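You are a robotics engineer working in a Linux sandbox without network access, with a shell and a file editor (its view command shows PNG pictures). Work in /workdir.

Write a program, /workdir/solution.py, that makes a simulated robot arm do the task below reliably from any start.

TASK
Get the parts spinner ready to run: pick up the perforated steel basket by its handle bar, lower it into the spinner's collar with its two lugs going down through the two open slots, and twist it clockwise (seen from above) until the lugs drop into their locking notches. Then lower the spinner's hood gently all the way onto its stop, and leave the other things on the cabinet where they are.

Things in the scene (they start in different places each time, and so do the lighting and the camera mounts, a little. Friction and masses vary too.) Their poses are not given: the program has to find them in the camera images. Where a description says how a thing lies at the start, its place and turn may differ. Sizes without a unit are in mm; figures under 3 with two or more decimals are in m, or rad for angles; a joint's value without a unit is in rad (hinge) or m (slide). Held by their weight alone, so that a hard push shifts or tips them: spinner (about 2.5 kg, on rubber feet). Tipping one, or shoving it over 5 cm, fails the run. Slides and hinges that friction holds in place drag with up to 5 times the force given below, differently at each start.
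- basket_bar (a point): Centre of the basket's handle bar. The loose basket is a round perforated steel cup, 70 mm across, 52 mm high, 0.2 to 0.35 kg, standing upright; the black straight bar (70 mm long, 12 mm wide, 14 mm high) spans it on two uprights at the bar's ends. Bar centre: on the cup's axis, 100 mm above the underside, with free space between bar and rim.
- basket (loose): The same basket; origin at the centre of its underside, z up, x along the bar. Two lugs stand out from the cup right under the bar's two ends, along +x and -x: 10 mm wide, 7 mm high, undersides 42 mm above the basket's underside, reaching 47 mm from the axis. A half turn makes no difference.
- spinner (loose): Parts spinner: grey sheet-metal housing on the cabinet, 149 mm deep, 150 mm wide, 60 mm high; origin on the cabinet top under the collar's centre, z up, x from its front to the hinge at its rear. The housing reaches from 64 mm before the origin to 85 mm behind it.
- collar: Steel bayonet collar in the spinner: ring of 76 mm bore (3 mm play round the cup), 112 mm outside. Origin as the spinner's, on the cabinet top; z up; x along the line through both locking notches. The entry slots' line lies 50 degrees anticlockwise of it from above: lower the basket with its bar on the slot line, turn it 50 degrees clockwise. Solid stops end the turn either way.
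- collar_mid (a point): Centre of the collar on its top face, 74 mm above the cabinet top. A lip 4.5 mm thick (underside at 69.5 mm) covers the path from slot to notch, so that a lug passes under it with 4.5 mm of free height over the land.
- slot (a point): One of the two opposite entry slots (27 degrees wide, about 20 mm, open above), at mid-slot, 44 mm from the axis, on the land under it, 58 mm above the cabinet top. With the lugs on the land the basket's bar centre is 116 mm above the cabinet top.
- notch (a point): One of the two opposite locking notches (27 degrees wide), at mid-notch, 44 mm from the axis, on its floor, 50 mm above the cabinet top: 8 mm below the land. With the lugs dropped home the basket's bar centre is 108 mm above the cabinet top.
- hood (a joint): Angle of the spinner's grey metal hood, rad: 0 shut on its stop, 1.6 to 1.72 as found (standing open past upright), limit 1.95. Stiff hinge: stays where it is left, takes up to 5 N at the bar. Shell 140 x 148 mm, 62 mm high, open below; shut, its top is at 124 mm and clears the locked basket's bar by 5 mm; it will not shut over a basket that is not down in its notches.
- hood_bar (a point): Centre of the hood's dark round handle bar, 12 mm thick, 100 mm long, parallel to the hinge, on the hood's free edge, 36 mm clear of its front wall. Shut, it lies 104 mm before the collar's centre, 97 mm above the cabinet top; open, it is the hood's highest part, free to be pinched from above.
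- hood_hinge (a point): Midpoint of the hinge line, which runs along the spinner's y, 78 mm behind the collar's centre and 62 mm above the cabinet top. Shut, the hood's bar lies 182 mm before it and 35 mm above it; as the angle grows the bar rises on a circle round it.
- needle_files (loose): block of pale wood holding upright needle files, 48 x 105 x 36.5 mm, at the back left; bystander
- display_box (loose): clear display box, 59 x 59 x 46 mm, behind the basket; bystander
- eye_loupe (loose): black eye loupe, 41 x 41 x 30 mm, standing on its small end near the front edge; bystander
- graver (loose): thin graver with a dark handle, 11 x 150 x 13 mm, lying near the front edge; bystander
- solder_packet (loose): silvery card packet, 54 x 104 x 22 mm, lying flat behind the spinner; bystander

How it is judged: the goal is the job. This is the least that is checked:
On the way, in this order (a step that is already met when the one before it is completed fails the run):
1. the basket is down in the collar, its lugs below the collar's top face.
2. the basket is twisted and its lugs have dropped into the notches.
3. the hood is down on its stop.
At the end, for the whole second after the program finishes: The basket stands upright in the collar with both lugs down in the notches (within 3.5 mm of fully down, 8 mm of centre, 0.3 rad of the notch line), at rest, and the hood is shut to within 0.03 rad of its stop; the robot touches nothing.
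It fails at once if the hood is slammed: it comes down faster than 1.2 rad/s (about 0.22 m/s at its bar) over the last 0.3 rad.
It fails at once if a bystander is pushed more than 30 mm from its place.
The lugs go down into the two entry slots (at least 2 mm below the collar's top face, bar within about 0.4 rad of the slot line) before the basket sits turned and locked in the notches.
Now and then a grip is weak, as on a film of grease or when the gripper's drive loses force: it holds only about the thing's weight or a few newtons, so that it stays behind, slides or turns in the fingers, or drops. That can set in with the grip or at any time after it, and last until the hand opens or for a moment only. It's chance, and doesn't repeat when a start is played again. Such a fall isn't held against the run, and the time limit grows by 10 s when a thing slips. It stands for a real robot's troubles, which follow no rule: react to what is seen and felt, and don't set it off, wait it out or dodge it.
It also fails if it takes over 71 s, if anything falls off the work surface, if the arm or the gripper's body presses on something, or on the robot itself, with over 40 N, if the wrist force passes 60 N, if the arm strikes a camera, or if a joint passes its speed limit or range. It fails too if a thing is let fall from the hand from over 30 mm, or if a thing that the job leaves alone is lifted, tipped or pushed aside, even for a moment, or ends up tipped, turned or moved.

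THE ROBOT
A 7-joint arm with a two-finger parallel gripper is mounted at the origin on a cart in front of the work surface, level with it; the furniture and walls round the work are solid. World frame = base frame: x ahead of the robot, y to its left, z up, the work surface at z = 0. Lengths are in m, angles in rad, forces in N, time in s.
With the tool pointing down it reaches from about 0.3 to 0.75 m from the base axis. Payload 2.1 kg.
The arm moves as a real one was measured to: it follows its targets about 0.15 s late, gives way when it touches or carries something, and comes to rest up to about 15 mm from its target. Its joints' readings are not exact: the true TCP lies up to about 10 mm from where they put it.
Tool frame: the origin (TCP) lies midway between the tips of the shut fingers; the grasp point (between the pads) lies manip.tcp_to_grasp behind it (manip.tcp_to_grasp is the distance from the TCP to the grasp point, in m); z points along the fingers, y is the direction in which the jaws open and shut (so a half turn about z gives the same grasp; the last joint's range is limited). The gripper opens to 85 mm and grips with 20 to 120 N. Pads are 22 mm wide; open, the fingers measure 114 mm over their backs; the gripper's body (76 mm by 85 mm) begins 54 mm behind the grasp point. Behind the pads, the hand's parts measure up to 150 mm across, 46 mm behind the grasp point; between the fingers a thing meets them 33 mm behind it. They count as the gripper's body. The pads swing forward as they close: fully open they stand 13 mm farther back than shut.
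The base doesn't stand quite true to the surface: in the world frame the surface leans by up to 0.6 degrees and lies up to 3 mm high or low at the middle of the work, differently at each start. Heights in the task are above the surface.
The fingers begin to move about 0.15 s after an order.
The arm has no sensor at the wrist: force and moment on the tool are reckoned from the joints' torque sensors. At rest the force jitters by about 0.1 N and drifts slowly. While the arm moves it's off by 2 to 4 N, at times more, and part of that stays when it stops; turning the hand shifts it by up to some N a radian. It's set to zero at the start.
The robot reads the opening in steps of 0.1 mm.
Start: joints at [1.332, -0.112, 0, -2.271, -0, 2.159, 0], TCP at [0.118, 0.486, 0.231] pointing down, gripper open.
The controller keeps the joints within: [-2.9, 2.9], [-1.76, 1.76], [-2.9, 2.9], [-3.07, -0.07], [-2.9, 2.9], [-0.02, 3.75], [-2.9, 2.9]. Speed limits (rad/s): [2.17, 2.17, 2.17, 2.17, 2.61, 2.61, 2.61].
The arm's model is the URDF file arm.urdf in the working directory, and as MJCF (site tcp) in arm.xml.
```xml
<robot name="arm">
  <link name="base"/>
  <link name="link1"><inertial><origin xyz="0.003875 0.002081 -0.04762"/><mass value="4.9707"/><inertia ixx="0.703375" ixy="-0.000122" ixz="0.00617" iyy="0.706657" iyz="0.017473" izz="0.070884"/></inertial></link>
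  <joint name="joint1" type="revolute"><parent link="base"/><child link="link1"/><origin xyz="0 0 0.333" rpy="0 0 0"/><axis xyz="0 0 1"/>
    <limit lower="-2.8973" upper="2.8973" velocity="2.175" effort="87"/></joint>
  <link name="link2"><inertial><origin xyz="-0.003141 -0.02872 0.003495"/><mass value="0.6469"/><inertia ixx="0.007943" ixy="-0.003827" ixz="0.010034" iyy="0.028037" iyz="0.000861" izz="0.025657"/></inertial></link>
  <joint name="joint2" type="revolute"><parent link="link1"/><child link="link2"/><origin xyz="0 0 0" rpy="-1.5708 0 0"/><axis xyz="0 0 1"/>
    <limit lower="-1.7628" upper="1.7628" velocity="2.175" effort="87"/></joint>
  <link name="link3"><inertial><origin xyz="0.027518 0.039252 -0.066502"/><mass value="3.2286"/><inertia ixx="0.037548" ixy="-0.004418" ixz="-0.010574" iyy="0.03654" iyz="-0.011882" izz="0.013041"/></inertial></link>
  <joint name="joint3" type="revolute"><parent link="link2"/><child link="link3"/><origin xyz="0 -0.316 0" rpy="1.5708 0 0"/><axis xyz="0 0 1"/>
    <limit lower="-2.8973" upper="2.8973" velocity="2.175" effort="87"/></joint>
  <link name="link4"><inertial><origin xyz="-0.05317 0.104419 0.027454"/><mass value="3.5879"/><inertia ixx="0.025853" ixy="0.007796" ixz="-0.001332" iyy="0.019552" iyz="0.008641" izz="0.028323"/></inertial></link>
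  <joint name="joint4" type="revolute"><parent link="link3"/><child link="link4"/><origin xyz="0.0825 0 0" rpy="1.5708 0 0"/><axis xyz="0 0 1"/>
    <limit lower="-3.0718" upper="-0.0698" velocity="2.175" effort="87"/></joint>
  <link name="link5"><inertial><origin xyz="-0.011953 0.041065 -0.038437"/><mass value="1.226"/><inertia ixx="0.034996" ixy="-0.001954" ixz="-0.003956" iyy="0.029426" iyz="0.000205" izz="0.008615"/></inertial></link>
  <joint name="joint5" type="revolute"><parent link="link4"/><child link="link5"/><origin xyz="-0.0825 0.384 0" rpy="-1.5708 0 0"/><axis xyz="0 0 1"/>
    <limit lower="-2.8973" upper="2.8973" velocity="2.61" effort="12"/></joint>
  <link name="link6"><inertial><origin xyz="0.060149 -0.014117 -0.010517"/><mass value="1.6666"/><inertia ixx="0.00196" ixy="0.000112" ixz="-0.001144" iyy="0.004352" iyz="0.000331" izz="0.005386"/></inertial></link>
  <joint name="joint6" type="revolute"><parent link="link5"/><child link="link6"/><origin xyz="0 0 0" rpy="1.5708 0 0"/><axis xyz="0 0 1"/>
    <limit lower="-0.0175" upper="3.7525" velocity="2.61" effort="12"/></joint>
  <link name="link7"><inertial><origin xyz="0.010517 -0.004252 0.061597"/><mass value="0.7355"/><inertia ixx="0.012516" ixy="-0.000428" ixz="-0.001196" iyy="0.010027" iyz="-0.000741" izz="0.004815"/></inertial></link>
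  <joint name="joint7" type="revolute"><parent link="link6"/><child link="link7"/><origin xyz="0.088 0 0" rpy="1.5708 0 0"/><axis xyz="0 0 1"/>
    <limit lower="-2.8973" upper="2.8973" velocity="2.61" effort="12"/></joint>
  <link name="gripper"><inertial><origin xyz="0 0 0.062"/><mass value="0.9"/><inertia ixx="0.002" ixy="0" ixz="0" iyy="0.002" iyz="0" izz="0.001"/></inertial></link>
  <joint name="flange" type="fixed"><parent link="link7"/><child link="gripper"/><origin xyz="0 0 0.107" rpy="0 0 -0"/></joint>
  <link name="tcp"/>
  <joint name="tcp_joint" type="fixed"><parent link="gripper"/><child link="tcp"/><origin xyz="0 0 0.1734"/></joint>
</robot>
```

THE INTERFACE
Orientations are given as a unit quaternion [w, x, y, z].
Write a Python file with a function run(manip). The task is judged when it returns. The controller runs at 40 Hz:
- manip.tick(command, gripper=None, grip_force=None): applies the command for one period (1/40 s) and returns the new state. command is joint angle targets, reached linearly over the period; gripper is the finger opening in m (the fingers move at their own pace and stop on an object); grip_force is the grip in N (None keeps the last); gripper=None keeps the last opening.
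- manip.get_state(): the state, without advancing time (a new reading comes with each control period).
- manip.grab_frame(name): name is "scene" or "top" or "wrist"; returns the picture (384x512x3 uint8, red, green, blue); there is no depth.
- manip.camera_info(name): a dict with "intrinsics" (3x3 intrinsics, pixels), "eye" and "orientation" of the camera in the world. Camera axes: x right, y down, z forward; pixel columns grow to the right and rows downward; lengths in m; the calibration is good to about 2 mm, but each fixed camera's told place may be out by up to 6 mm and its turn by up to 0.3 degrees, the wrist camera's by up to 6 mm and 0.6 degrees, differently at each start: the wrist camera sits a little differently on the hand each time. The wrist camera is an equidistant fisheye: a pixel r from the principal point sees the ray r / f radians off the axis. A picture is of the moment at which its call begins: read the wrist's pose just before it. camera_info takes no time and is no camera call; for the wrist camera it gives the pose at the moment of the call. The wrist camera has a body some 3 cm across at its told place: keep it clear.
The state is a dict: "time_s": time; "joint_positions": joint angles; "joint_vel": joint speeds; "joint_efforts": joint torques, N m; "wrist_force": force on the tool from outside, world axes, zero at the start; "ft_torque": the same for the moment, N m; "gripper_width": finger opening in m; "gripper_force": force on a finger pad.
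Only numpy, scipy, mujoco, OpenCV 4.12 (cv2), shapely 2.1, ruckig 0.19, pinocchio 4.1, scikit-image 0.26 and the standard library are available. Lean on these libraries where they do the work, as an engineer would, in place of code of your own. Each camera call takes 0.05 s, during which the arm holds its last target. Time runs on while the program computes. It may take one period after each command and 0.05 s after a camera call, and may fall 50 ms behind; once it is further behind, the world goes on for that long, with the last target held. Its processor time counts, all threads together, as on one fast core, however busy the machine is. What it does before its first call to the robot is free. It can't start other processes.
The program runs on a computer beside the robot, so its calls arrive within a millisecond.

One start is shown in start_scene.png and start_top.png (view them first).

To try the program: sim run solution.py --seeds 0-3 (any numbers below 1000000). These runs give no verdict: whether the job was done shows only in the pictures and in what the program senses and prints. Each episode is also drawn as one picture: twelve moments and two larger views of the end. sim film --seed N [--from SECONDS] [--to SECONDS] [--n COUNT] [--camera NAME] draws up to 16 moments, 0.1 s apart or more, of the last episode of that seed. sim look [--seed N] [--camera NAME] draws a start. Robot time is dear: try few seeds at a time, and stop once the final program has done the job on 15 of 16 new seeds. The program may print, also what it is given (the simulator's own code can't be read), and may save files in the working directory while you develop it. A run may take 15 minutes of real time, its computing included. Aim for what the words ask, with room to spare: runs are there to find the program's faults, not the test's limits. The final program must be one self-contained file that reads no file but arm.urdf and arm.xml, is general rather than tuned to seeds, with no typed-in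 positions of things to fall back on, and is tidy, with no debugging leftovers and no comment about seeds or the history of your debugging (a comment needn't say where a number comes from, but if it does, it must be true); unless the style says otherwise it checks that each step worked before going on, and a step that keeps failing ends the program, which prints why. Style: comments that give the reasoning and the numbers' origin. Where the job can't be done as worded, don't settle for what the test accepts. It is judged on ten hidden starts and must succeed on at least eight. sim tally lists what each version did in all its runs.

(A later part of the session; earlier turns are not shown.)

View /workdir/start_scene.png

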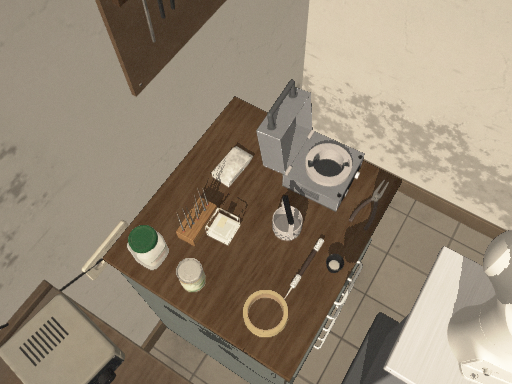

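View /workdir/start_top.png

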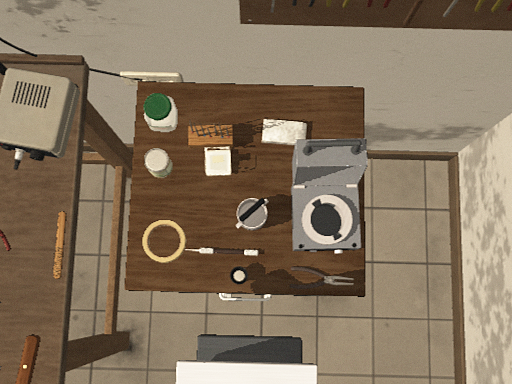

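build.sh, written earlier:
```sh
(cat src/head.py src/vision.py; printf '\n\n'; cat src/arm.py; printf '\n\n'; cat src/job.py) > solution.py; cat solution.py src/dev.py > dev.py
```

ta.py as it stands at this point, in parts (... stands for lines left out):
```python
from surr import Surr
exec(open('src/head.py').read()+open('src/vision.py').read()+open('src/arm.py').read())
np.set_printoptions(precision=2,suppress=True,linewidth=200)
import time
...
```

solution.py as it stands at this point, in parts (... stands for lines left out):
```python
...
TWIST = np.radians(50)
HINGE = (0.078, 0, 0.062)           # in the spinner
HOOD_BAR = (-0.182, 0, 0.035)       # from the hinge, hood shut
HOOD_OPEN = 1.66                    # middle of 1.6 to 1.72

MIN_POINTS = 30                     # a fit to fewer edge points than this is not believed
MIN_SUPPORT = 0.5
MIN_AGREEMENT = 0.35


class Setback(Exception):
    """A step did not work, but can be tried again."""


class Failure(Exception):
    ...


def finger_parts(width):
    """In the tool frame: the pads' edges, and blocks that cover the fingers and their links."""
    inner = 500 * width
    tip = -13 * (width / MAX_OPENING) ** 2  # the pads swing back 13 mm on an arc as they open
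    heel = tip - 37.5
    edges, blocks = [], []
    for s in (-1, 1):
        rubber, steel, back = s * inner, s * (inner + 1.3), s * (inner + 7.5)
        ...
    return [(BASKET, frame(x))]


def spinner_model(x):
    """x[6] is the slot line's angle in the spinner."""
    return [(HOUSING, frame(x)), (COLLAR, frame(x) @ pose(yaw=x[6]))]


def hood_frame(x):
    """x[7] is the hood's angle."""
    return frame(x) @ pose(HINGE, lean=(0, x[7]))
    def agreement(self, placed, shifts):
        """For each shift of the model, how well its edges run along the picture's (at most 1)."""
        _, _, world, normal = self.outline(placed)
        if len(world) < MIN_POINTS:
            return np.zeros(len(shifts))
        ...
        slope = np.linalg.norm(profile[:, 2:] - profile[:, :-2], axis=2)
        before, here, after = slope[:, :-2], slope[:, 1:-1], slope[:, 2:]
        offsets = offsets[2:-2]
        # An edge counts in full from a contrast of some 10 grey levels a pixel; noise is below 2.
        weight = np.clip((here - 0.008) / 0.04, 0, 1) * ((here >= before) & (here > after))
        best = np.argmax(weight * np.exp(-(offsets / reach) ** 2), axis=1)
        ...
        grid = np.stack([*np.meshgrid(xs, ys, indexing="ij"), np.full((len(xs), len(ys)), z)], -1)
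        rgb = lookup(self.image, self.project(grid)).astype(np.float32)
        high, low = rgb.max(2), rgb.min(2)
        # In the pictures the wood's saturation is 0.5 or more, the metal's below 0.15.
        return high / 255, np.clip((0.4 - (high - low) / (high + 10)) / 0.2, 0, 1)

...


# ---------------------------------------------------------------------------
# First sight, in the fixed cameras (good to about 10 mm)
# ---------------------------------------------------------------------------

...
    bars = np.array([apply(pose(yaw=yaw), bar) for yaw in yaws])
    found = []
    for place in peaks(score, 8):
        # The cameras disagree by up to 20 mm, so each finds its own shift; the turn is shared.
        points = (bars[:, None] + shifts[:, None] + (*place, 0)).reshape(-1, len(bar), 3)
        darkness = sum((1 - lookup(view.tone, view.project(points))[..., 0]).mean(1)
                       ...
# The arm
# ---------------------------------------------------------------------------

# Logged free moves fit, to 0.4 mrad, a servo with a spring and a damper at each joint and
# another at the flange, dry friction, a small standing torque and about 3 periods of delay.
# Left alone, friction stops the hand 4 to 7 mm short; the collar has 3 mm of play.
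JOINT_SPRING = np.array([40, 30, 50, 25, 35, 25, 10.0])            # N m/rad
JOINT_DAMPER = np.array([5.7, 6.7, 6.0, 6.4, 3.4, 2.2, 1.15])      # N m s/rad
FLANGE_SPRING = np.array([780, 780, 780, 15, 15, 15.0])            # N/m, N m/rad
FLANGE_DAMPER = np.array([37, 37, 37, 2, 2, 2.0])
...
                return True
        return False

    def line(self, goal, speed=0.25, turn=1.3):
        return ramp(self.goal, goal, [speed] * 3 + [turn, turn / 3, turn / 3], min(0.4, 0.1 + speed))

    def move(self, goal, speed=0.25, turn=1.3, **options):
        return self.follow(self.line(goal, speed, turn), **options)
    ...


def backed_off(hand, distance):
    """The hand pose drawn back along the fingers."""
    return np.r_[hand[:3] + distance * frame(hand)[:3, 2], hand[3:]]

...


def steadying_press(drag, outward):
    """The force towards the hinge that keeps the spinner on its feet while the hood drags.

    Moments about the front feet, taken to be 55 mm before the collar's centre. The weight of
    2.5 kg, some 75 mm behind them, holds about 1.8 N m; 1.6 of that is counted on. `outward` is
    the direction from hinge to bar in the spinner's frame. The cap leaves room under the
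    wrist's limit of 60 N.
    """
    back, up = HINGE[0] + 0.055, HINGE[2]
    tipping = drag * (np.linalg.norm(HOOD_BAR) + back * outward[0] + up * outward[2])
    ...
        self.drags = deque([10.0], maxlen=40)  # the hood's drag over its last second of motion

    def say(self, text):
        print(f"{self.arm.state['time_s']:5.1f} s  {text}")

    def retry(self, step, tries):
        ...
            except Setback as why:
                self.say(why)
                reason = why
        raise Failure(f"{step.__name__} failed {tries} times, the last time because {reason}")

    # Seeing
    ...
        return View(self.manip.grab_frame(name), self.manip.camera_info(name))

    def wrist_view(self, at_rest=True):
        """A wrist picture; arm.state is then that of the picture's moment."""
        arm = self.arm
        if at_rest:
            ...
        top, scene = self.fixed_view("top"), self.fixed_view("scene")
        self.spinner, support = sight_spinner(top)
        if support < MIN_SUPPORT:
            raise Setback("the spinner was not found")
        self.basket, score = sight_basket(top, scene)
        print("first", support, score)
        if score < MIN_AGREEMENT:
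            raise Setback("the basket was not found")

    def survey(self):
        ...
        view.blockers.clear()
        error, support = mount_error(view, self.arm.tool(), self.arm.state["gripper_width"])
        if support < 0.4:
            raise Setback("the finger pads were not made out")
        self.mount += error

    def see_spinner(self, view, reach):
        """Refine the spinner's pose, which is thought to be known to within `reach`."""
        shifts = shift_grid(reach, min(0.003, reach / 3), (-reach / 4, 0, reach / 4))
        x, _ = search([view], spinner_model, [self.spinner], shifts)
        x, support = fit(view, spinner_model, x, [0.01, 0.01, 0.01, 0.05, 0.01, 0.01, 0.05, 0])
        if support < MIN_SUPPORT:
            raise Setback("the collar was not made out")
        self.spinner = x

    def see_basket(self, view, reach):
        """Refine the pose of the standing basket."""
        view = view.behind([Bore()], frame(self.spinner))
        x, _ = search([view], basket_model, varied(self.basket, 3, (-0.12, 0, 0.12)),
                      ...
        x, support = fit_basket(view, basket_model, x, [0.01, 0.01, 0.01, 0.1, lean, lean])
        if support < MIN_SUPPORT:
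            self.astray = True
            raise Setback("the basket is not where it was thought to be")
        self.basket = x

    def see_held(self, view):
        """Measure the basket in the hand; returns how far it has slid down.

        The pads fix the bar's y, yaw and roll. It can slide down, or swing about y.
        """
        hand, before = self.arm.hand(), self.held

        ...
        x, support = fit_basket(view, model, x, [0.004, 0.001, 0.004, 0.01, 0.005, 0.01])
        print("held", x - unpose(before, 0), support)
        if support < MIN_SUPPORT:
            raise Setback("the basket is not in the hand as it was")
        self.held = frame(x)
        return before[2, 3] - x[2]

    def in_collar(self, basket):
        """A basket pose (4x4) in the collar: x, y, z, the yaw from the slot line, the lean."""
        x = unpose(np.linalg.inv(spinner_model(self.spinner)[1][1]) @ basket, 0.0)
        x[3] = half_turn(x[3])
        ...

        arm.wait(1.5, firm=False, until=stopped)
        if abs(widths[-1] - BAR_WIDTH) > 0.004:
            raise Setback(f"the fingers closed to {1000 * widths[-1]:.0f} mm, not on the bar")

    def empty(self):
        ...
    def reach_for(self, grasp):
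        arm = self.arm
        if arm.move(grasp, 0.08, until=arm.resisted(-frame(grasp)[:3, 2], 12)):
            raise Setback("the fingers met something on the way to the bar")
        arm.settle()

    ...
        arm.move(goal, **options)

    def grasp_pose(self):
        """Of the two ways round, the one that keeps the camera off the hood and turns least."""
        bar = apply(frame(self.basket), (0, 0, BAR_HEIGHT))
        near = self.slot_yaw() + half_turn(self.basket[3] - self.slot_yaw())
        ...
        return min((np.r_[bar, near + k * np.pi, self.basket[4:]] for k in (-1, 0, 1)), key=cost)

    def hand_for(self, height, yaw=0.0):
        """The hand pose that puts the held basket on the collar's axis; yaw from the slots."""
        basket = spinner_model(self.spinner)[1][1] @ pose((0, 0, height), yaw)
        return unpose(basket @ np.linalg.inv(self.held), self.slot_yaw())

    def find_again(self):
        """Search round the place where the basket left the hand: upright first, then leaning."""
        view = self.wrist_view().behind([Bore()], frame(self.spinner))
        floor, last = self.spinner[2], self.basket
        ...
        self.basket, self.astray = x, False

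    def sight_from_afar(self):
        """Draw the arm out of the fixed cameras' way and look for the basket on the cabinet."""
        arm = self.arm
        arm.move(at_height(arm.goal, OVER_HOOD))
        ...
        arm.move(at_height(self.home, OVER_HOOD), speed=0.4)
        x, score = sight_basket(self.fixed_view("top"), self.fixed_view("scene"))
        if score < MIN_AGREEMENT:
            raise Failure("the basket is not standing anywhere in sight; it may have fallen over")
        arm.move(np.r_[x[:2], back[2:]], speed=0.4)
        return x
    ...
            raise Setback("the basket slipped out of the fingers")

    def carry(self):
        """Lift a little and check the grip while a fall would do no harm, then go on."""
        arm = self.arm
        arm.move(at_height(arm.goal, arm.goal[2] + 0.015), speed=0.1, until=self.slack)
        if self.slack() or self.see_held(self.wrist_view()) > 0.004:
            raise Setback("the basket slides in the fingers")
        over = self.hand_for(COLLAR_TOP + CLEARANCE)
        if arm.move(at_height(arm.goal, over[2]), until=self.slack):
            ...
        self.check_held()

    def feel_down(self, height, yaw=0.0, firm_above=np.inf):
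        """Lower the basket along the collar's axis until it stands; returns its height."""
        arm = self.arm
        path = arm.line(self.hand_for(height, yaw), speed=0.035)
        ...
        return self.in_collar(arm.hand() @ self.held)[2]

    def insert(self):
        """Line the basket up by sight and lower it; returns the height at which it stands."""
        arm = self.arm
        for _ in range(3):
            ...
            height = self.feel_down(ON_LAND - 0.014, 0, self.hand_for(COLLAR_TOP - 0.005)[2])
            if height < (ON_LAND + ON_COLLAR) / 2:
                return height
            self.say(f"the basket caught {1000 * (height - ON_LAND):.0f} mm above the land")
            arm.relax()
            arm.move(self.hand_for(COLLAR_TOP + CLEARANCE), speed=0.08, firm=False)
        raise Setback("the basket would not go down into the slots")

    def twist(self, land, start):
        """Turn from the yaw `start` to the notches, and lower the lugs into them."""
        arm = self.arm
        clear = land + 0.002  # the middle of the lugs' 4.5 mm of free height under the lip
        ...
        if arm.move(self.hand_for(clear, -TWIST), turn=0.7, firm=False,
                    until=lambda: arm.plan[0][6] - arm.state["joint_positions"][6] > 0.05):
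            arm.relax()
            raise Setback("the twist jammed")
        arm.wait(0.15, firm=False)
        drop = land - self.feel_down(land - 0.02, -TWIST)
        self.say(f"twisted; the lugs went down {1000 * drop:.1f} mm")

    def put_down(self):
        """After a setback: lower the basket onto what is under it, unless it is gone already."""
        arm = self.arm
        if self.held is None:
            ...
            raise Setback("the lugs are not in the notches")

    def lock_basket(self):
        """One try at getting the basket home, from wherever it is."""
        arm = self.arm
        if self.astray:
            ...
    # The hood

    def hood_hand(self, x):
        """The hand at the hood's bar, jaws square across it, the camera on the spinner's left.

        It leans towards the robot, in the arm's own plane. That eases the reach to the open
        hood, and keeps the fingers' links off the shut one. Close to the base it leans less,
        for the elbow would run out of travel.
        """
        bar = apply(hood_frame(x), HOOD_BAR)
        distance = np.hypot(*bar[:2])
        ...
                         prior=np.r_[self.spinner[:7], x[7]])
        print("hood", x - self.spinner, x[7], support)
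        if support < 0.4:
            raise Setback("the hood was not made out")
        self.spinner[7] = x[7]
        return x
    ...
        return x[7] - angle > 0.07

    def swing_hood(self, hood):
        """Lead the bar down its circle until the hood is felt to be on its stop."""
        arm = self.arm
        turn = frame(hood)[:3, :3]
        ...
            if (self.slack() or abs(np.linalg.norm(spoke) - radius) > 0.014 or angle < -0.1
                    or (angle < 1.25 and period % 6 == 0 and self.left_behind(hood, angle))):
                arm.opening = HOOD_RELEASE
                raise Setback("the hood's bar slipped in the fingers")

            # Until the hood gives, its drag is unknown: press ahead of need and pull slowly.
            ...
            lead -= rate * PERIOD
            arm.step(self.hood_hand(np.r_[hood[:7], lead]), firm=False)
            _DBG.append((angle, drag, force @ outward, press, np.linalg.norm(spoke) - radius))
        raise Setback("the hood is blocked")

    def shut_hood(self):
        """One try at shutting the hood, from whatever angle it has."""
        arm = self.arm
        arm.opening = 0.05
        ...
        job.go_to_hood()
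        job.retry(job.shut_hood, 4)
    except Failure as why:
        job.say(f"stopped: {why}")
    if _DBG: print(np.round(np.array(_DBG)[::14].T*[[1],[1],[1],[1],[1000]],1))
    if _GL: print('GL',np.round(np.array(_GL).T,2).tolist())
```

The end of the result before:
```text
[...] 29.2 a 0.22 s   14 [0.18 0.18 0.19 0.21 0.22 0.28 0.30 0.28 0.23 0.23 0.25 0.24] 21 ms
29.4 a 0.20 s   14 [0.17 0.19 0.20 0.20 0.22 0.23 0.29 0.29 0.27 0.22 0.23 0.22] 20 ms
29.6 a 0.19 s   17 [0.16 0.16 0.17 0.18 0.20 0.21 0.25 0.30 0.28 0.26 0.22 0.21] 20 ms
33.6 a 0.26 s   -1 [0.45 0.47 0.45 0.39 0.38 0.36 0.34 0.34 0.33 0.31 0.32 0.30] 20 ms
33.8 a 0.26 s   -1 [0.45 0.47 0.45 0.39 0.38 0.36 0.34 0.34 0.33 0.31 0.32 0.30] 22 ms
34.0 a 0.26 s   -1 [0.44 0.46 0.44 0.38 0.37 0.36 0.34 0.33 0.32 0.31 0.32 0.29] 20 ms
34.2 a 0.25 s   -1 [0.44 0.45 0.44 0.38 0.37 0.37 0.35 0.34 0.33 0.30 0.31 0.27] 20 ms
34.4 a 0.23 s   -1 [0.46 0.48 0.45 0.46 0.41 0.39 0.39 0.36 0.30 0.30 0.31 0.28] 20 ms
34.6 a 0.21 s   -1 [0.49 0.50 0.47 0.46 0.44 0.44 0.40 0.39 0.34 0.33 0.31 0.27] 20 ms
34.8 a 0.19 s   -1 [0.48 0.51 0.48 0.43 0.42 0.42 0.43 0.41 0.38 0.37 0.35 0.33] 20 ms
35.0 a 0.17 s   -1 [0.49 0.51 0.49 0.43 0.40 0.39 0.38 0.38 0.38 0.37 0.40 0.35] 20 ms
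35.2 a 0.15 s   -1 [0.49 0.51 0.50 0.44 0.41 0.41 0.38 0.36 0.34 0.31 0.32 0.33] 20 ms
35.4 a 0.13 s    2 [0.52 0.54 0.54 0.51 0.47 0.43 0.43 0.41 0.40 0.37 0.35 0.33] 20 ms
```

```bash
cd /workdir; cat > src/job.py <<'E'
# ---------------------------------------------------------------------------
# The job
# ---------------------------------------------------------------------------

UP = np.array([0.0, 0.0, 1.0])
CLEARANCE = 0.015     # of the carried basket over the collar
LOOK_HEIGHT = 0.19    # of the hand over the collar; the whole ring then shows between the fingers
OVER_HOOD = 0.31      # hand height at which the tips pass some 45 mm over the open hood's bar
HOOD_GRIP = 0.004     # the hood's bar is gripped this far towards the tips: room to slide inwards
HOOD_RELEASE = 0.028  # an opening that frees the hood's bar yet keeps the finger off the hood
TOUCH = 7.0           # force that means contact; the reading is off by up to 4 N in motion


def backed_off(hand, distance):
    """The hand pose drawn back along the fingers."""
    return np.r_[hand[:3] + distance * frame(hand)[:3, 2], hand[3:]]


def at_height(hand, z):
    return np.r_[hand[:2], z, hand[3:]]


def hood_spoke(hood, bar):
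    """For the bar at a world point: the way to it from the hinge, and the hood's angle."""
    spoke = apply(np.linalg.inv(frame(hood)), bar) - HINGE
    return spoke, np.arctan2(spoke[2], -spoke[0]) - np.arctan2(HOOD_BAR[2], -HOOD_BAR[0])


def steadying_press(drag, outward):
    """The force towards the hinge that keeps the spinner on its feet while the hood drags.

    It balances the moments about the front feet, taken to be 55 mm before the collar's centre.
    The 2.5 kg, some 75 mm behind them, hold about 1.8 N m, of which 1.6 is counted on: at the
    open hood a bare pull of 7 N would be enough to tip it. `outward` is the direction from
    hinge to bar in the spinner's frame. The cap leaves room under the wrist's 60 N.
    """
    back, up = HINGE[0] + 0.055, HINGE[2]
    tipping = drag * (np.linalg.norm(HOOD_BAR) + back * outward[0] + up * outward[2])
    lever = back * outward[2] - up * outward[0]
    return np.clip((tipping - 1.6) / lever, 0, np.sqrt(max(48 ** 2 - drag ** 2, 0)))


class Job:
    def __init__(self, manip):
        self.manip = manip
        self.arm = Arm(manip)
        self.home = self.arm.goal  # here the arm is out of the fixed cameras' way
        self.mount = np.zeros(3)   # the wrist camera's true place less its told one, tool frame
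        self.spinner = None        # parameters of spinner_model and hood_model
        self.basket = None         # parameters of basket_model: where it is thought to stand
        self.astray = False        # the basket has to be searched for
        self.held = None           # the basket's pose (4x4) in the hand
        # The hood's drag over its last 40 periods of motion; until it moves, a middling guess.
        self.drags = deque([10.0], maxlen=40)

    def say(self, text):
        print(f"{self.arm.state['time_s']:5.1f} s  {text}")

    def retry(self, step, tries):
        for _ in range(tries):
            try:
                return step()
            except Setback as why:
                self.say(why)
                reason = why
        raise Failure(f"{step.__name__} failed {tries} times, the last time because {reason}")

    # Seeing

    def fixed_view(self, name):
        return View(self.manip.grab_frame(name), self.manip.camera_info(name))

    def wrist_view(self, at_rest=True):
        """A wrist picture; arm.state is then that of the picture's moment."""
        arm = self.arm
        if at_rest:
            arm.settle(0.002)
        arm.state = self.manip.get_state()
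        info = self.manip.camera_info("wrist")
        view = View(self.manip.grab_frame("wrist"), info, fisheye=True)
        view.eye += arm.tool()[:3, :3] @ self.mount
        view.blockers = [(finger_parts(arm.state["gripper_width"])[1], arm.tool())]
        return view

    def first_sight(self):
        top, scene = self.fixed_view("top"), self.fixed_view("scene")
        self.spinner, support = sight_spinner(top)
        if support < MIN_SUPPORT:
            raise Setback("the spinner was not found")
        self.basket, agreement = sight_basket(top, scene)
        if agreement < MIN_AGREEMENT:
            raise Setback("the basket was not found")

    def calibrate_camera(self):
        """The camera may sit 6 mm off its told place, twice the collar's play."""
        view = self.wrist_view()
        view.blockers.clear()
        error, support = mount_error(view, self.arm.tool(), self.arm.state["gripper_width"])
        if support < MIN_SUPPORT:
            raise Setback("the finger pads were not made out")
        self.mount += error

    def survey(self):
        """Measure the spinner from above while the hand is empty and hides little of it."""
        arm = self.arm
        # A second try is made from the hand turned a little, which moves the shadows.
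        yaw = self.spinner[3] + (0.4 if arm.goal[2] == LOOK_HEIGHT else 0.0)
        arm.move(np.r_[self.spinner[:2], LOOK_HEIGHT, yaw, 0, 0], speed=0.4)
        self.see_spinner(self.wrist_view(), 0.03)

    def see_spinner(self, view, reach):
        """Refine the spinner's pose, which is thought to be known to within `reach`."""
        shifts = shift_grid(reach, min(0.003, reach / 3), (-reach / 4, 0, reach / 4))
        x, _ = search([view], spinner_model, [self.spinner], shifts)
        x, support = fit(view, spinner_model, x, [0.01, 0.01, 0.01, 0.05, 0.01, 0.01, 0.05, 0])
        if support < MIN_SUPPORT:
            raise Setback("the collar was not made out")
        self.spinner = x

    def see_basket(self, view, reach):
        """Refine the pose of the standing basket."""
        view = view.behind([Bore()], frame(self.spinner))
        x, _ = search([view], basket_model, varied(self.basket, 3, (-0.12, 0, 0.12)),
                      shift_grid(reach, 0.003, (-0.008, 0, 0.008)))
        # The surface leans 0.01 rad at most; only a dropped basket can lean more.
        lean = 0.1 if np.hypot(*x[4:]) > 0.03 else 0.007
        x, support = fit_basket(view, basket_model, x, [0.01, 0.01, 0.01, 0.1, lean, lean])
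        if support < MIN_BASKET_SUPPORT:
            self.astray = True
            raise Setback("the basket is not where it was thought to be")
        self.basket = x

    def see_held(self, view):
        """Measure the basket in the hand; returns how far it has slid down.

        The pads fix its y, yaw and roll, so those are given little room.
        """
        hand, before = self.arm.hand(), self.held

        def model(x):
            return [(BASKET, hand @ frame(x))]

        x, _ = search([view], model, [unpose(before, 0.0)],
                      np.outer(np.arange(-0.030, 0.0061, 0.002), UP))
        x, support = fit_basket(view, model, x, [0.004, 0.001, 0.004, 0.01, 0.005, 0.01])
        if support < MIN_SUPPORT:
            raise Setback("the basket is not in the hand as it was")
        self.held = frame(x)
        return before[2, 3] - x[2]

    def find_again(self):
        """Search round the place where the basket left the hand: upright first, then leaning."""
        arm = self.arm
        arm.opening = MAX_OPENING
        # At 0.23 m the tips pass over a basket that stands on the collar, its bar at 0.174 m.
        arm.move(np.r_[arm.goal[:2], 0.23, arm.goal[3], 0, 0])
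        view = self.wrist_view().behind([Bore()], frame(self.spinner))
        place, yaw = np.r_[self.basket[:2], self.spinner[2]], self.basket[3]
        upright = [np.r_[place, turn, 0, 0] for turn in np.radians(np.arange(-90, 90, 12))]
        leaning = [np.r_[place, yaw + turn, lean * np.cos(a), lean * np.sin(a)]
                   for turn in np.arange(-0.5, 0.6, 0.25) for lean, n in ((0.2, 6), (0.42, 10))
                   for a in np.arange(n) * 2 * np.pi / n]
        found = []
        # The heights cover the cabinet or the land, lugs on the collar, and housing or collar.
        for guesses, reach, heights in ((upright, 0.1, (0.005, ON_COLLAR, 0.068)),
                                        (leaning, 0.08, (0.045, 0.068))):
            x, _ = search([view], basket_model, guesses, shift_grid(reach, 0.004, heights))
            x, _ = search([view], basket_model, varied(x, 3, (-0.1, 0, 0.1)),
                          shift_grid(0.009, 0.0015, np.arange(-0.015, 0.016, 0.005)))
            found.append(fit_basket(view, basket_model, x, [0.02, 0.02, 0.02, 0.2, 0.15, 0.15]))
            if found[-1][1] > 0.8:
                break
        x, support = max(found, key=lambda item: item[1])
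        self.basket = x if support > MIN_BASKET_SUPPORT else self.sight_from_afar()
        self.astray = False

    def sight_from_afar(self):
        """Draw the arm out of the fixed cameras' way and look for the basket on the cabinet."""
        arm = self.arm
        above = at_height(arm.goal, OVER_HOOD)
        arm.move(above)
        arm.move(at_height(self.home, OVER_HOOD), speed=0.4)
        x, agreement = sight_basket(self.fixed_view("top"), self.fixed_view("scene"))
        if agreement < MIN_AGREEMENT:
            raise Failure("the basket is not standing anywhere in sight; it may have fallen over")
        arm.move(np.r_[x[:2], above[2:]], speed=0.4)
        return x

    def in_collar(self, basket):
        """A basket pose (4x4) in the collar: x, y, z, the yaw from the slot line, the lean."""
        x = unpose(np.linalg.inv(collar_frame(self.spinner)) @ basket, 0.0)
        x[3] = half_turn(x[3])
        return x

    # The fingers

    def reach_for(self, grasp):
        arm = self.arm
        if arm.move(grasp, 0.08, until=arm.resisted(-frame(grasp)[:3, 2], TOUCH)):
            raise Setback("the fingers met something on the way to the bar")
        arm.settle()

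    def close_on_bar(self, force):
        arm = self.arm
        arm.opening, arm.grip = 0.0, force
        widths = deque([np.inf], maxlen=5)

        def stopped():
            widths.append(arm.state["gripper_width"])
            return widths[-1] < 2 * BAR_WIDTH and np.ptp(widths) < 0.0003

        arm.wait(1.5, firm=False, until=stopped)
        if abs(widths[-1] - BAR_WIDTH) > 0.004:
            raise Setback(f"the fingers closed to {1000 * widths[-1]:.0f} mm, not on the bar")

    def empty(self):
        """On a bar the fingers read about 11 mm; below 8 it has left the pads."""
        return self.arm.state["gripper_width"] < BAR_WIDTH - 0.004

    def slack(self):
        """The pads have lost half their force, or the bar."""
        return self.arm.state["gripper_force"] < self.arm.grip / 2 or self.empty()

    def let_go(self, width):
        arm = self.arm
        arm.push, self.held = np.zeros(3), None
        arm.relax()
        arm.opening = width
        arm.wait(1.0, firm=False, until=lambda: arm.state["gripper_width"] > width - 0.003)

    # The basket

    def travel(self, goal, **options):
        """A move between the collar and the cabinet that goes round the front of the hood."""
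        arm, spinner = self.arm, frame(self.spinner)
        ends = [arm.goal, goal]
        places = apply(np.linalg.inv(spinner), [end[:3] for end in ends])
        rear = places[:, 0].argmax()
        # Up to 20 mm behind the collar's centre, the lugs (47 mm) stay off the hood (78 mm).
        if places[rear, 0] > 0.02 and np.ptp(places[:, 1]) > 0.04:
            corner = np.r_[apply(spinner, (0.01, *places[rear, 1:])), ends[rear][3:]]
            if arm.move(corner, **options):
                return True
        return arm.move(goal, **options)

    def grasp_pose(self):
        """Of the two ways round, the one that keeps the camera off the hood and turns least."""
        bar = apply(frame(self.basket), (0, 0, BAR_HEIGHT))

        def cost(hand):
            eye = apply(np.linalg.inv(frame(self.spinner)) @ frame(hand), CAMERA_IN_HAND)
            gap = np.hypot(max(HINGE[0] - eye[0], 0), max(abs(eye[1]) - HOOD_WIDTH / 2, 0))
            beyond_range = abs(hand[3]) > 2.5  # the last joint stops at 2.9 rad
            return abs(hand[3] - self.arm.goal[3]) + 10 * (gap < 0.05) + 100 * beyond_range

        yaws = half_turn(self.basket[3]) + np.pi * np.array([-1, 0, 1])
        return min((np.r_[bar, yaw, self.basket[4:]] for yaw in yaws), key=cost)

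    def hand_for(self, height, yaw=0.0):
        """The hand pose that puts the held basket on the collar's axis; yaw from the slots."""
        basket = collar_frame(self.spinner) @ pose((0, 0, height), yaw)
        return unpose(basket @ np.linalg.inv(self.held), 0.0)

    def take_basket(self):
        arm = self.arm
        # The first sight, the arm and the wrist camera may disagree by 30 mm in all; the second
        # look, from lined up above the bar, takes out what the first one's slant left.
        arm.opening = 0.06
        self.travel(backed_off(self.grasp_pose(), 0.07))
        self.see_basket(self.wrist_view(), 0.03)
        arm.opening = 0.04
        arm.move(backed_off(self.grasp_pose(), 0.04), speed=0.12)
        self.see_basket(self.wrist_view(), 0.006)
        self.reach_for(self.grasp_pose())
        self.close_on_bar(60)
        # Closing squares the bar up between the pads; its place along and up them stays.
        x = unpose(np.linalg.inv(arm.hand()) @ frame(self.basket), 0.0)
        self.held = pose((x[0], 0, x[2]), 0, (0, x[5]))
        arm.push = BASKET_WEIGHT * UP

    def carry(self):
        """Lift a little and check the grip while a fall would do no harm, then go on."""
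        arm = self.arm
        arm.move(at_height(arm.goal, arm.goal[2] + 0.015), speed=0.1, until=self.slack)
        if self.slack() or self.see_held(self.wrist_view()) > 0.004:
            raise Setback("the basket slides in the fingers")

        def must_stop():
            # A weakly held basket is best set down at once, unless its lugs are over the
            # spinner (75 + 47 mm from the axis): then the collar is the nearest safe place.
            beside = np.hypot(*(arm.goal[:2] - self.spinner[:2])) > 0.13
            return self.empty() or (beside and self.slack())

        over = self.hand_for(COLLAR_TOP + CLEARANCE)
        if (arm.move(at_height(arm.goal, over[2]), until=self.slack)
                or self.travel(over, until=must_stop)):
            raise Setback("the grip gave way while the basket was carried")

    def feel_down(self, height, yaw=0.0, firm_above=np.inf):
        """Lower the basket along the collar's axis until it stands; returns its height."""
        arm = self.arm
        path = arm.line(self.hand_for(height, yaw), speed=0.035)
        split = sum(hand[2] > firm_above for hand in path)
        stands = arm.resisted(-UP, TOUCH)

        def ends():
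            return stands() or self.empty()

        felt = (arm.follow(path[:split], until=ends)
                or arm.follow(path[split:] + path[-1:] * 2 * DELAY, firm=False, until=ends))
        if self.empty() or not felt:
            raise Setback("the basket slipped in the fingers as it was lowered")
        return self.in_collar(arm.hand() @ self.held)[2]

    def insert(self):
        """Line the basket up by sight and lower it; returns the height at which it stands."""
        arm = self.arm
        for _ in range(3):
            # Basket and collar in one picture: the errors of arm and camera are alike for both.
            view = self.wrist_view()
            self.see_held(view)
            with suppress(Setback):  # the survey's measurement serves if too much is hidden
                self.see_spinner(view.behind(BASKET, arm.hand() @ self.held), 0.006)
            arm.move(self.hand_for(COLLAR_TOP + 0.007), speed=0.06)
            arm.settle(0.0007)
            # Firm until the cup is 5 mm into the bore; from there on the bore may guide it.
            height = self.feel_down(ON_LAND - OVERTRAVEL, 0, self.hand_for(COLLAR_TOP - 0.005)[2])
            if height < LUGS_IN:
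                return height
            self.say(f"the basket caught {1000 * (height - ON_LAND):.0f} mm above the land")
            arm.relax()
            arm.move(self.hand_for(COLLAR_TOP + CLEARANCE), speed=0.08, firm=False)
        raise Setback("the basket would not go down into the slots")

    def twist(self, land, start):
        """Turn from the yaw `start` to the notches, and lower the lugs into them."""
        arm = self.arm
        clear = land + 0.002  # the middle of the lugs' 4.5 mm of free height under the lip
        arm.move(self.hand_for(clear, start), speed=0.06)
        arm.settle()
        # The last joint's springs come to 25 N m/rad, so it lags 0.05 rad at a little over 1 N m.
        if arm.move(self.hand_for(clear, -TWIST), turn=0.7, firm=False,
                    until=lambda: arm.plan[0][6] - arm.state["joint_positions"][6] > 0.05):
            arm.relax()
            raise Setback("the twist jammed")
        arm.wait(0.15, firm=False)
        drop = land - self.feel_down(land - (ON_LAND - IN_NOTCH) - OVERTRAVEL, -TWIST)
        self.say(f"twisted; the lugs were felt to drop {1000 * drop:.1f} mm")

    def put_down(self):
        """After a setback: lower the basket onto what is under it, unless it is gone already."""
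        arm = self.arm
        if self.held is None:
            return
        x = self.in_collar(arm.hand() @ self.held)
        off_axis = np.hypot(*x[:2])
        below = ON_LAND if off_axis < 0.004 else COLLAR_TOP if off_axis < 0.07 else 0.0
        fall = x[2] - below + OVERTRAVEL
        if fall > 0 and not self.empty():
            stands = arm.resisted(-UP, TOUCH)
            arm.move(at_height(arm.goal, arm.hand()[2, 3] - fall), speed=0.06, firm=False,
                     until=lambda: stands() or self.empty())
        self.basket = unpose(arm.hand() @ self.held, 0.0)
        self.astray = True

    def check_locked(self):
        view = self.wrist_view()
        self.see_basket(view, 0.006)
        self.see_spinner(view.behind(BASKET, frame(self.basket)), 0.006)
        x = self.in_collar(frame(self.basket))
        above, turned = x[2] - IN_NOTCH, np.degrees(x[3] + TWIST)
        seen = f"seen {1000 * above:+.1f} mm and {turned:+.1f} degrees from home"
        # A lug has 6 degrees of play either way in its notch; on the land it is 8 mm higher.
        if above > 0.004 or abs(turned) > 9:
            raise Setback(f"the lugs are not in the notches: {seen}")
        self.say(f"the basket is locked: {seen}")

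    def lock_basket(self):
        """One try at getting the basket home, from wherever it is."""
        arm = self.arm
        if self.astray:
            self.find_again()
        try:
            self.take_basket()
            x = self.in_collar(frame(self.basket))
            if np.hypot(*x[:2]) < 0.01 and x[2] < LUGS_IN:
                self.twist(self.feel_down(x[2] - OVERTRAVEL, x[3]), x[3])
            else:
                self.carry()
                self.twist(self.insert(), 0.0)
        except Setback:
            self.put_down()
            self.let_go(0.05)
            arm.move(backed_off(arm.goal, 0.03), speed=0.15)
            raise
        self.basket = unpose(arm.hand() @ self.held, 0.0)
        self.let_go(0.05)
        arm.move(backed_off(arm.goal, 0.06), speed=0.15)
        self.check_locked()

    # The hood

    def hood_hand(self, hood):
        """The hand at the hood's bar, jaws square across it, the camera on the spinner's left.

        It leans towards the robot, in the arm's own plane. That eases the reach to the open
        hood, and keeps the fingers' links off the shut one. Close to the base it leans less,
        for the elbow would run out of travel.
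        """
        bar = apply(hood_frame(hood), HOOD_BAR)
        distance = np.hypot(*bar[:2])
        lean = np.interp(distance, (0.37, 0.47), (0.2, 0.33)) * np.r_[bar[1], -bar[0]] / distance
        axis = pose(lean=lean)[:3, :3].T @ frame(hood)[:3, 1]
        return backed_off(np.r_[bar, np.arctan2(-axis[1], -axis[0]), lean], HOOD_GRIP)

    def see_hood(self):
        """The hood's parameters as seen from here, its angle within 0.14 rad of the last known.

        The arm's reading error is not the same here as over the collar, so the spinner's place
        is given some room too.
        """
        view = self.wrist_view()
        guesses = varied(self.spinner, 7, np.arange(-0.14, 0.15, 0.02))
        x, _ = search([view], hood_model, guesses, shift_grid(0.008, 0.002))
        x, support = fit(view, hood_model, x, [0.003, 0.005, 0.002, 0.015, 0.005, 0.005, 0, 0.1],
                         prior=np.r_[self.spinner[:7], x[7]])
        if support < MIN_SUPPORT:
            raise Setback("the hood was not made out")
        self.spinner[7] = x[7]
        return x

    def hood_slide(self, hood):
        """A glance on the move: how far the hood's bar has slid into the hand."""
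        view, hand = self.wrist_view(at_rest=False), self.arm.hand()
        play = shift_grid(0.003, 0.0015) * (1, 1 / 3, 0) @ hand[:3, :3].T

        def agreement(slide):
            bar = apply(hand, (slide - HOOD_GRIP) * UP)
            x = np.r_[hood[:7], hood_spoke(hood, bar)[1]]
            x[:3] += bar - apply(hood_frame(x), HOOD_BAR)
            return view.agreement(hood_model(x), play).max()

        return max(np.arange(-0.007, 0.027, 0.003), key=agreement)

    def go_to_hood(self):
        arm = self.arm
        arm.move(np.r_[apply(frame(self.spinner), (0, 0, OVER_HOOD)), arm.goal[3:]])
        arm.move(backed_off(self.hood_hand(self.spinner), 0.07))

    def swing_hood(self, hood):
        """Lead the bar down its circle until the hood is felt to be on its stop."""
        arm = self.arm
        hood, turn, rest = hood.copy(), frame(hood)[:3, :3], arm.force()
        lead, rate, surplus = hood[7], 0.0, 0.0
        angles = deque([hood[7]], maxlen=7)
        for period in range(round(15 / PERIOD)):
            spoke, angle = hood_spoke(hood, apply(arm.hand(), -HOOD_GRIP * UP))
            radius = np.hypot(spoke[0], spoke[2])
            outward = spoke * (1, 0, 1) / radius
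            angles.append(angle)
            self.spinner[7] = np.clip(angle, 0, hood[7])
            force = (arm.force() - rest) @ turn
            drag = force @ (outward[2], 0, -outward[0])
            starting = angle > hood[7] - 0.03
            moving = angles[0] - angle > 0.01  # 0.07 rad/s: half the slowest speed asked for
            if moving and not starting:
                self.drags.append(drag)
            if angle < 0.1 and not moving and drag > np.median(self.drags) + TOUCH:
                return
            if drag > 38:
                break

            # A bar that slides up to the links gets pinched hard by them, so let go at once.
            # High up, a slip takes the hand off its circle. Below 1.25 rad the bar's path runs
            # more and more along the fingers, and only the camera can tell.
            if (self.slack() or abs(radius - np.linalg.norm(HOOD_BAR)) > 0.014 or angle < -0.1
                    or (angle < 1.25 and period % 6 == 0 and self.hood_slide(hood) > 0.012)):
                arm.opening = HOOD_RELEASE
                raise Setback("the hood's bar slipped in the fingers")

            # Until the hood gives, its drag is unknown: press ahead of need and pull slowly.
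            # The surplus is what the arm's spring adds by itself; it is taken off the press.
            press = steadying_press(drag + (4 if starting else 1), outward)
            surplus = np.clip(surplus + 2 * PERIOD * (force @ outward - press), -8, 8)
            arm.push = -(press - surplus) * turn @ outward
            # The reading error moves some 10 mm along the bar on the way down: go with the bar.
            hood[:3] += 2 * PERIOD * spoke[1] * turn[:, 1]
            # At most 0.4 rad/s, against 1.2 for a slam, and 0.15 rad/s onto the stop.
            wanted = 0.15 if starting else np.clip(2 * (angle - 0.06), 0.15, 0.4)
            rate += np.clip(wanted - rate, -PERIOD, PERIOD)
            lead -= rate * PERIOD
            arm.step(self.hood_hand(np.r_[hood[:7], lead]), firm=False)
        raise Setback("the hood is blocked")

    def shut_hood(self):
        """One try at shutting the hood, from whatever angle it has."""
        arm = self.arm
        arm.opening = 0.05
        arm.move(backed_off(self.hood_hand(self.spinner), 0.07), speed=0.12)
        hood = self.see_hood()
        try:
            arm.opening = 0.034  # 11 mm of play a side; the bar is only 36 mm off the hood
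            arm.move(backed_off(self.hood_hand(hood), 0.04), speed=0.12)
            self.reach_for(self.hood_hand(hood))
            self.close_on_bar(30)  # light, for the round bar has to turn between the pads
            self.swing_hood(hood)
        finally:
            self.let_go(HOOD_RELEASE)
            arm.move(backed_off(arm.goal, 0.07), speed=0.12)
        angle = self.see_hood()[7]
        if angle > 0.02:
            raise Setback(f"the hood is not on its stop: seen at {angle:.3f} rad")
        self.say(f"the hood is shut: felt on its stop, seen at {angle:+.3f} rad")


def run(manip):
    job = Job(manip)
    try:
        job.retry(job.first_sight, 2)
        job.retry(job.calibrate_camera, 2)
        job.retry(job.survey, 2)
        job.retry(job.lock_basket, 4)
        job.go_to_hood()
        job.retry(job.shut_hood, 4)
    except Failure as why:
        job.say(f"stopped: {why}")
E
python - <<'E'
def sub(s,a,b):
    assert s.count(a)==1,(s.count(a),a); return s.replace(a,b)
def cut(s,a,b,new):
    i=s.index(a);j=s.index(b,i); return s[:i]+new+s[j:]
s=open('src/vision.py').read()
s=cut(s,"def spinner_model","def hood_frame",'''def collar_frame(x):
    """x[6] is the slot line's angle in the spinner."""
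    return frame(x) @ pose(yaw=x[6])


def spinner_model(x):
    return [(HOUSING, frame(x)), (COLLAR, collar_frame(x))]


''')
s=sub(s,'''    """In the tool frame: the pads' edges, and blocks that cover the fingers and their links."""''','''    """In the tool frame: the pads' edges, and blocks that cover the fingers and their links.

    The pads are 22 mm wide and twice the grasp point's 18.7 mm long. Their layers (rubber on
    steel) and the blocks were matched to wrist pictures.
    """''')
s=sub(s,"In the pictures the wood's saturation is 0.5 or more, the metal's below 0.15.","The wood is strongly coloured, in light and in shadow; the metal hardly at all.")
s=sub(s,"# An edge counts in full from a contrast of some 10 grey levels a pixel; noise is below 2.","# The floor keeps noise out; the cap keeps a hard shadow from outbidding a nearer edge.")
s=sub(s,"(good to about 10 mm)","(their told poses are good to about 15 mm)")
s=sub(s,"The cameras disagree by up to 20 mm, so","The two cameras disagree, so")
s=sub(s,"    fits = []\n","    fits = []\n    # The spinner faces the robot, give or take 45 degrees; the slot line may lie any way.\n")
open('src/vision.py','w').write(s)
s=open('src/head.py').read()
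s=sub(s,"HOOD_OPEN =","HOOD_WIDTH = 0.148\nHOOD_OPEN =")
s=cut(s,"MIN_POINTS","\n\nclass Setback",'''CAMERA_IN_HAND = (-0.073, -0.018, 0.123)  # as camera_info tells it
LUGS_IN = (ON_LAND + ON_COLLAR) / 2       # a basket lower than this has its lugs in the collar
# How far to aim past a contact: enough to feel it through the arm's spring of about 1 N/mm, and
# short of the 26 mm that a sliding bar has before it meets the fingers' links.
OVERTRAVEL = 0.014

# Limits between true and false matches. In trial pictures true fits had a support above 0.6
# (the standing basket above 0.75); in the fixed cameras the basket's agreement was above 0.5,
# and that of other things below 0.25.
MIN_POINTS = 30
MIN_SUPPORT = 0.45
MIN_BASKET_SUPPORT = 0.62
MIN_AGREEMENT = 0.35
''')
open('src/head.py','w').write(s)
s=open('src/arm.py').read()
s=sub(s,"Left alone, friction stops the hand 4 to 7 mm short","Left alone, friction stopped the hand 4 to 7 mm short")
s=sub(s,"# Logged free moves fit, to 0.4 mrad, a servo","# Logged free moves fit, to 0.4 mrad rms, a servo")
s=sub(s,"the collar has 3 mm of play.\n","the collar has 3 mm of play.\n# Joint 5 hardly moved in those logs, so its figures are estimates.\n")
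s=sub(s,"def line(self, goal, speed=0.25, turn=1.3):\n","def line(self, goal, speed=0.25, turn=1.3):\n        \"\"\"A straight path from the present goal; speed in m/s, turn (of yaw) in rad/s.\"\"\"\n")
open('src/arm.py','w').write(s)
E
sh build.sh; awk 'length>100' solution.py; python -m pyflakes solution.py 2>&1 | head -3
mk(){ (cat dev.py src/inject.py; echo "_COND='$2'; _DUR=$3; _W=$4; _SPOOF=$5") > inj_$1.py; }
mk e "j.held is None and j.spinner[7]<.9" 6 .014 1
mk b "x is not None and np.hypot(*x[:2])<.062" .4 .02 0
mk g "j.held is None and 1.45<j.spinner[7]<1.5" 6 .014 1
for p in e:18 b:19 g:20; do sim run inj_${p%:*}.py --seeds ${p#*:}; done
```

```text
        return ramp(self.goal, goal, [speed] * 3 + [turn, turn / 3, turn / 3], min(0.4, 0.1 + speed))
seed 18: ran (38.48 s, 0.53 s of it while the program computed)
  peaks (forces smoothed over 0.04 s; joint_speed as a share of its limit): {'wrist_N': 25.11, 'joint_speed': 0.59}
  printed:
     16.3 s  twisted; the lugs were felt to drop 8.0 mm
     18.0 s  the basket is locked: seen -1.8 mm and -0.6 degrees from home
    INJECT 25.9333 None
     29.7 s  the hood's bar slipped in the fingers
     37.0 s  the hood is shut: felt on its stop, seen at -0.004 rad
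    tag 310b supports sp0.92 mo0.67 sp0.84 ba0.90 ba0.90 mo0.85 mo0.73 sp0.89 ba0.90 sp0.82 ho0.77 ho0.80 ho0.85
seed 18 drawn, picture: /workdir/pics/film_24_18.png
1 run
seed 19: ran (49.78 s, 3.88 s of it while the program computed)
  peaks (forces smoothed over 0.04 s; joint_speed as a share of its limit): {'wrist_N': 25.86, 'joint_speed': 0.63}
  printed:
    INJECT 9.1917 [ 0.0239991   0.05071159  0.08988976 -0.23624738 -0.00411351 -0.00726149]
     12.6 s  the basket caught 49 mm above the land
     16.1 s  the basket is not in the hand as it was
     33.0 s  twisted; the lugs were felt to drop 8.1 mm
     34.7 s  the basket is locked: seen -1.6 mm and +0.3 degrees from home
     48.3 s  the hood is shut: felt on its stop, seen at -0.016 rad
    tag a551 supports sp0.90 mo0.68 sp0.84 ba0.92 ba0.92 mo0.88 mo0.47 sp0.87 mo0.40 ba0.69 ba0.75 ba0.79 mo0.64 mo0.72 sp0.89 ba0.91 sp0.86 ho0.72 ho0.86
seed 19 drawn, picture: /workdir/pics/film_25_19.png
1 run
seed 20: ran (38.35 s, 0.45 s of it while the program computed)
  peaks (forces smoothed over 0.04 s; joint_speed as a share of its limit): {'wrist_N': 25.95, 'joint_speed': 0.63}
  printed:
     16.6 s  twisted; the lugs were felt to drop 7.5 mm
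     18.3 s  the basket is locked: seen -1.4 mm and -0.7 degrees from home
    INJECT 24.1333 None
     28.9 s  the hood's bar slipped in the fingers
     36.9 s  the hood is shut: felt on its stop, seen at -0.012 rad
    tag 393c supports sp0.87 mo0.67 sp0.84 ba0.89 ba0.92 mo0.89 mo0.79 sp0.88 ba0.93 sp0.87 ho0.78 ho0.76 ho0.78
seed 20 drawn, picture: /workdir/pics/film_26_20.png
1 run
```

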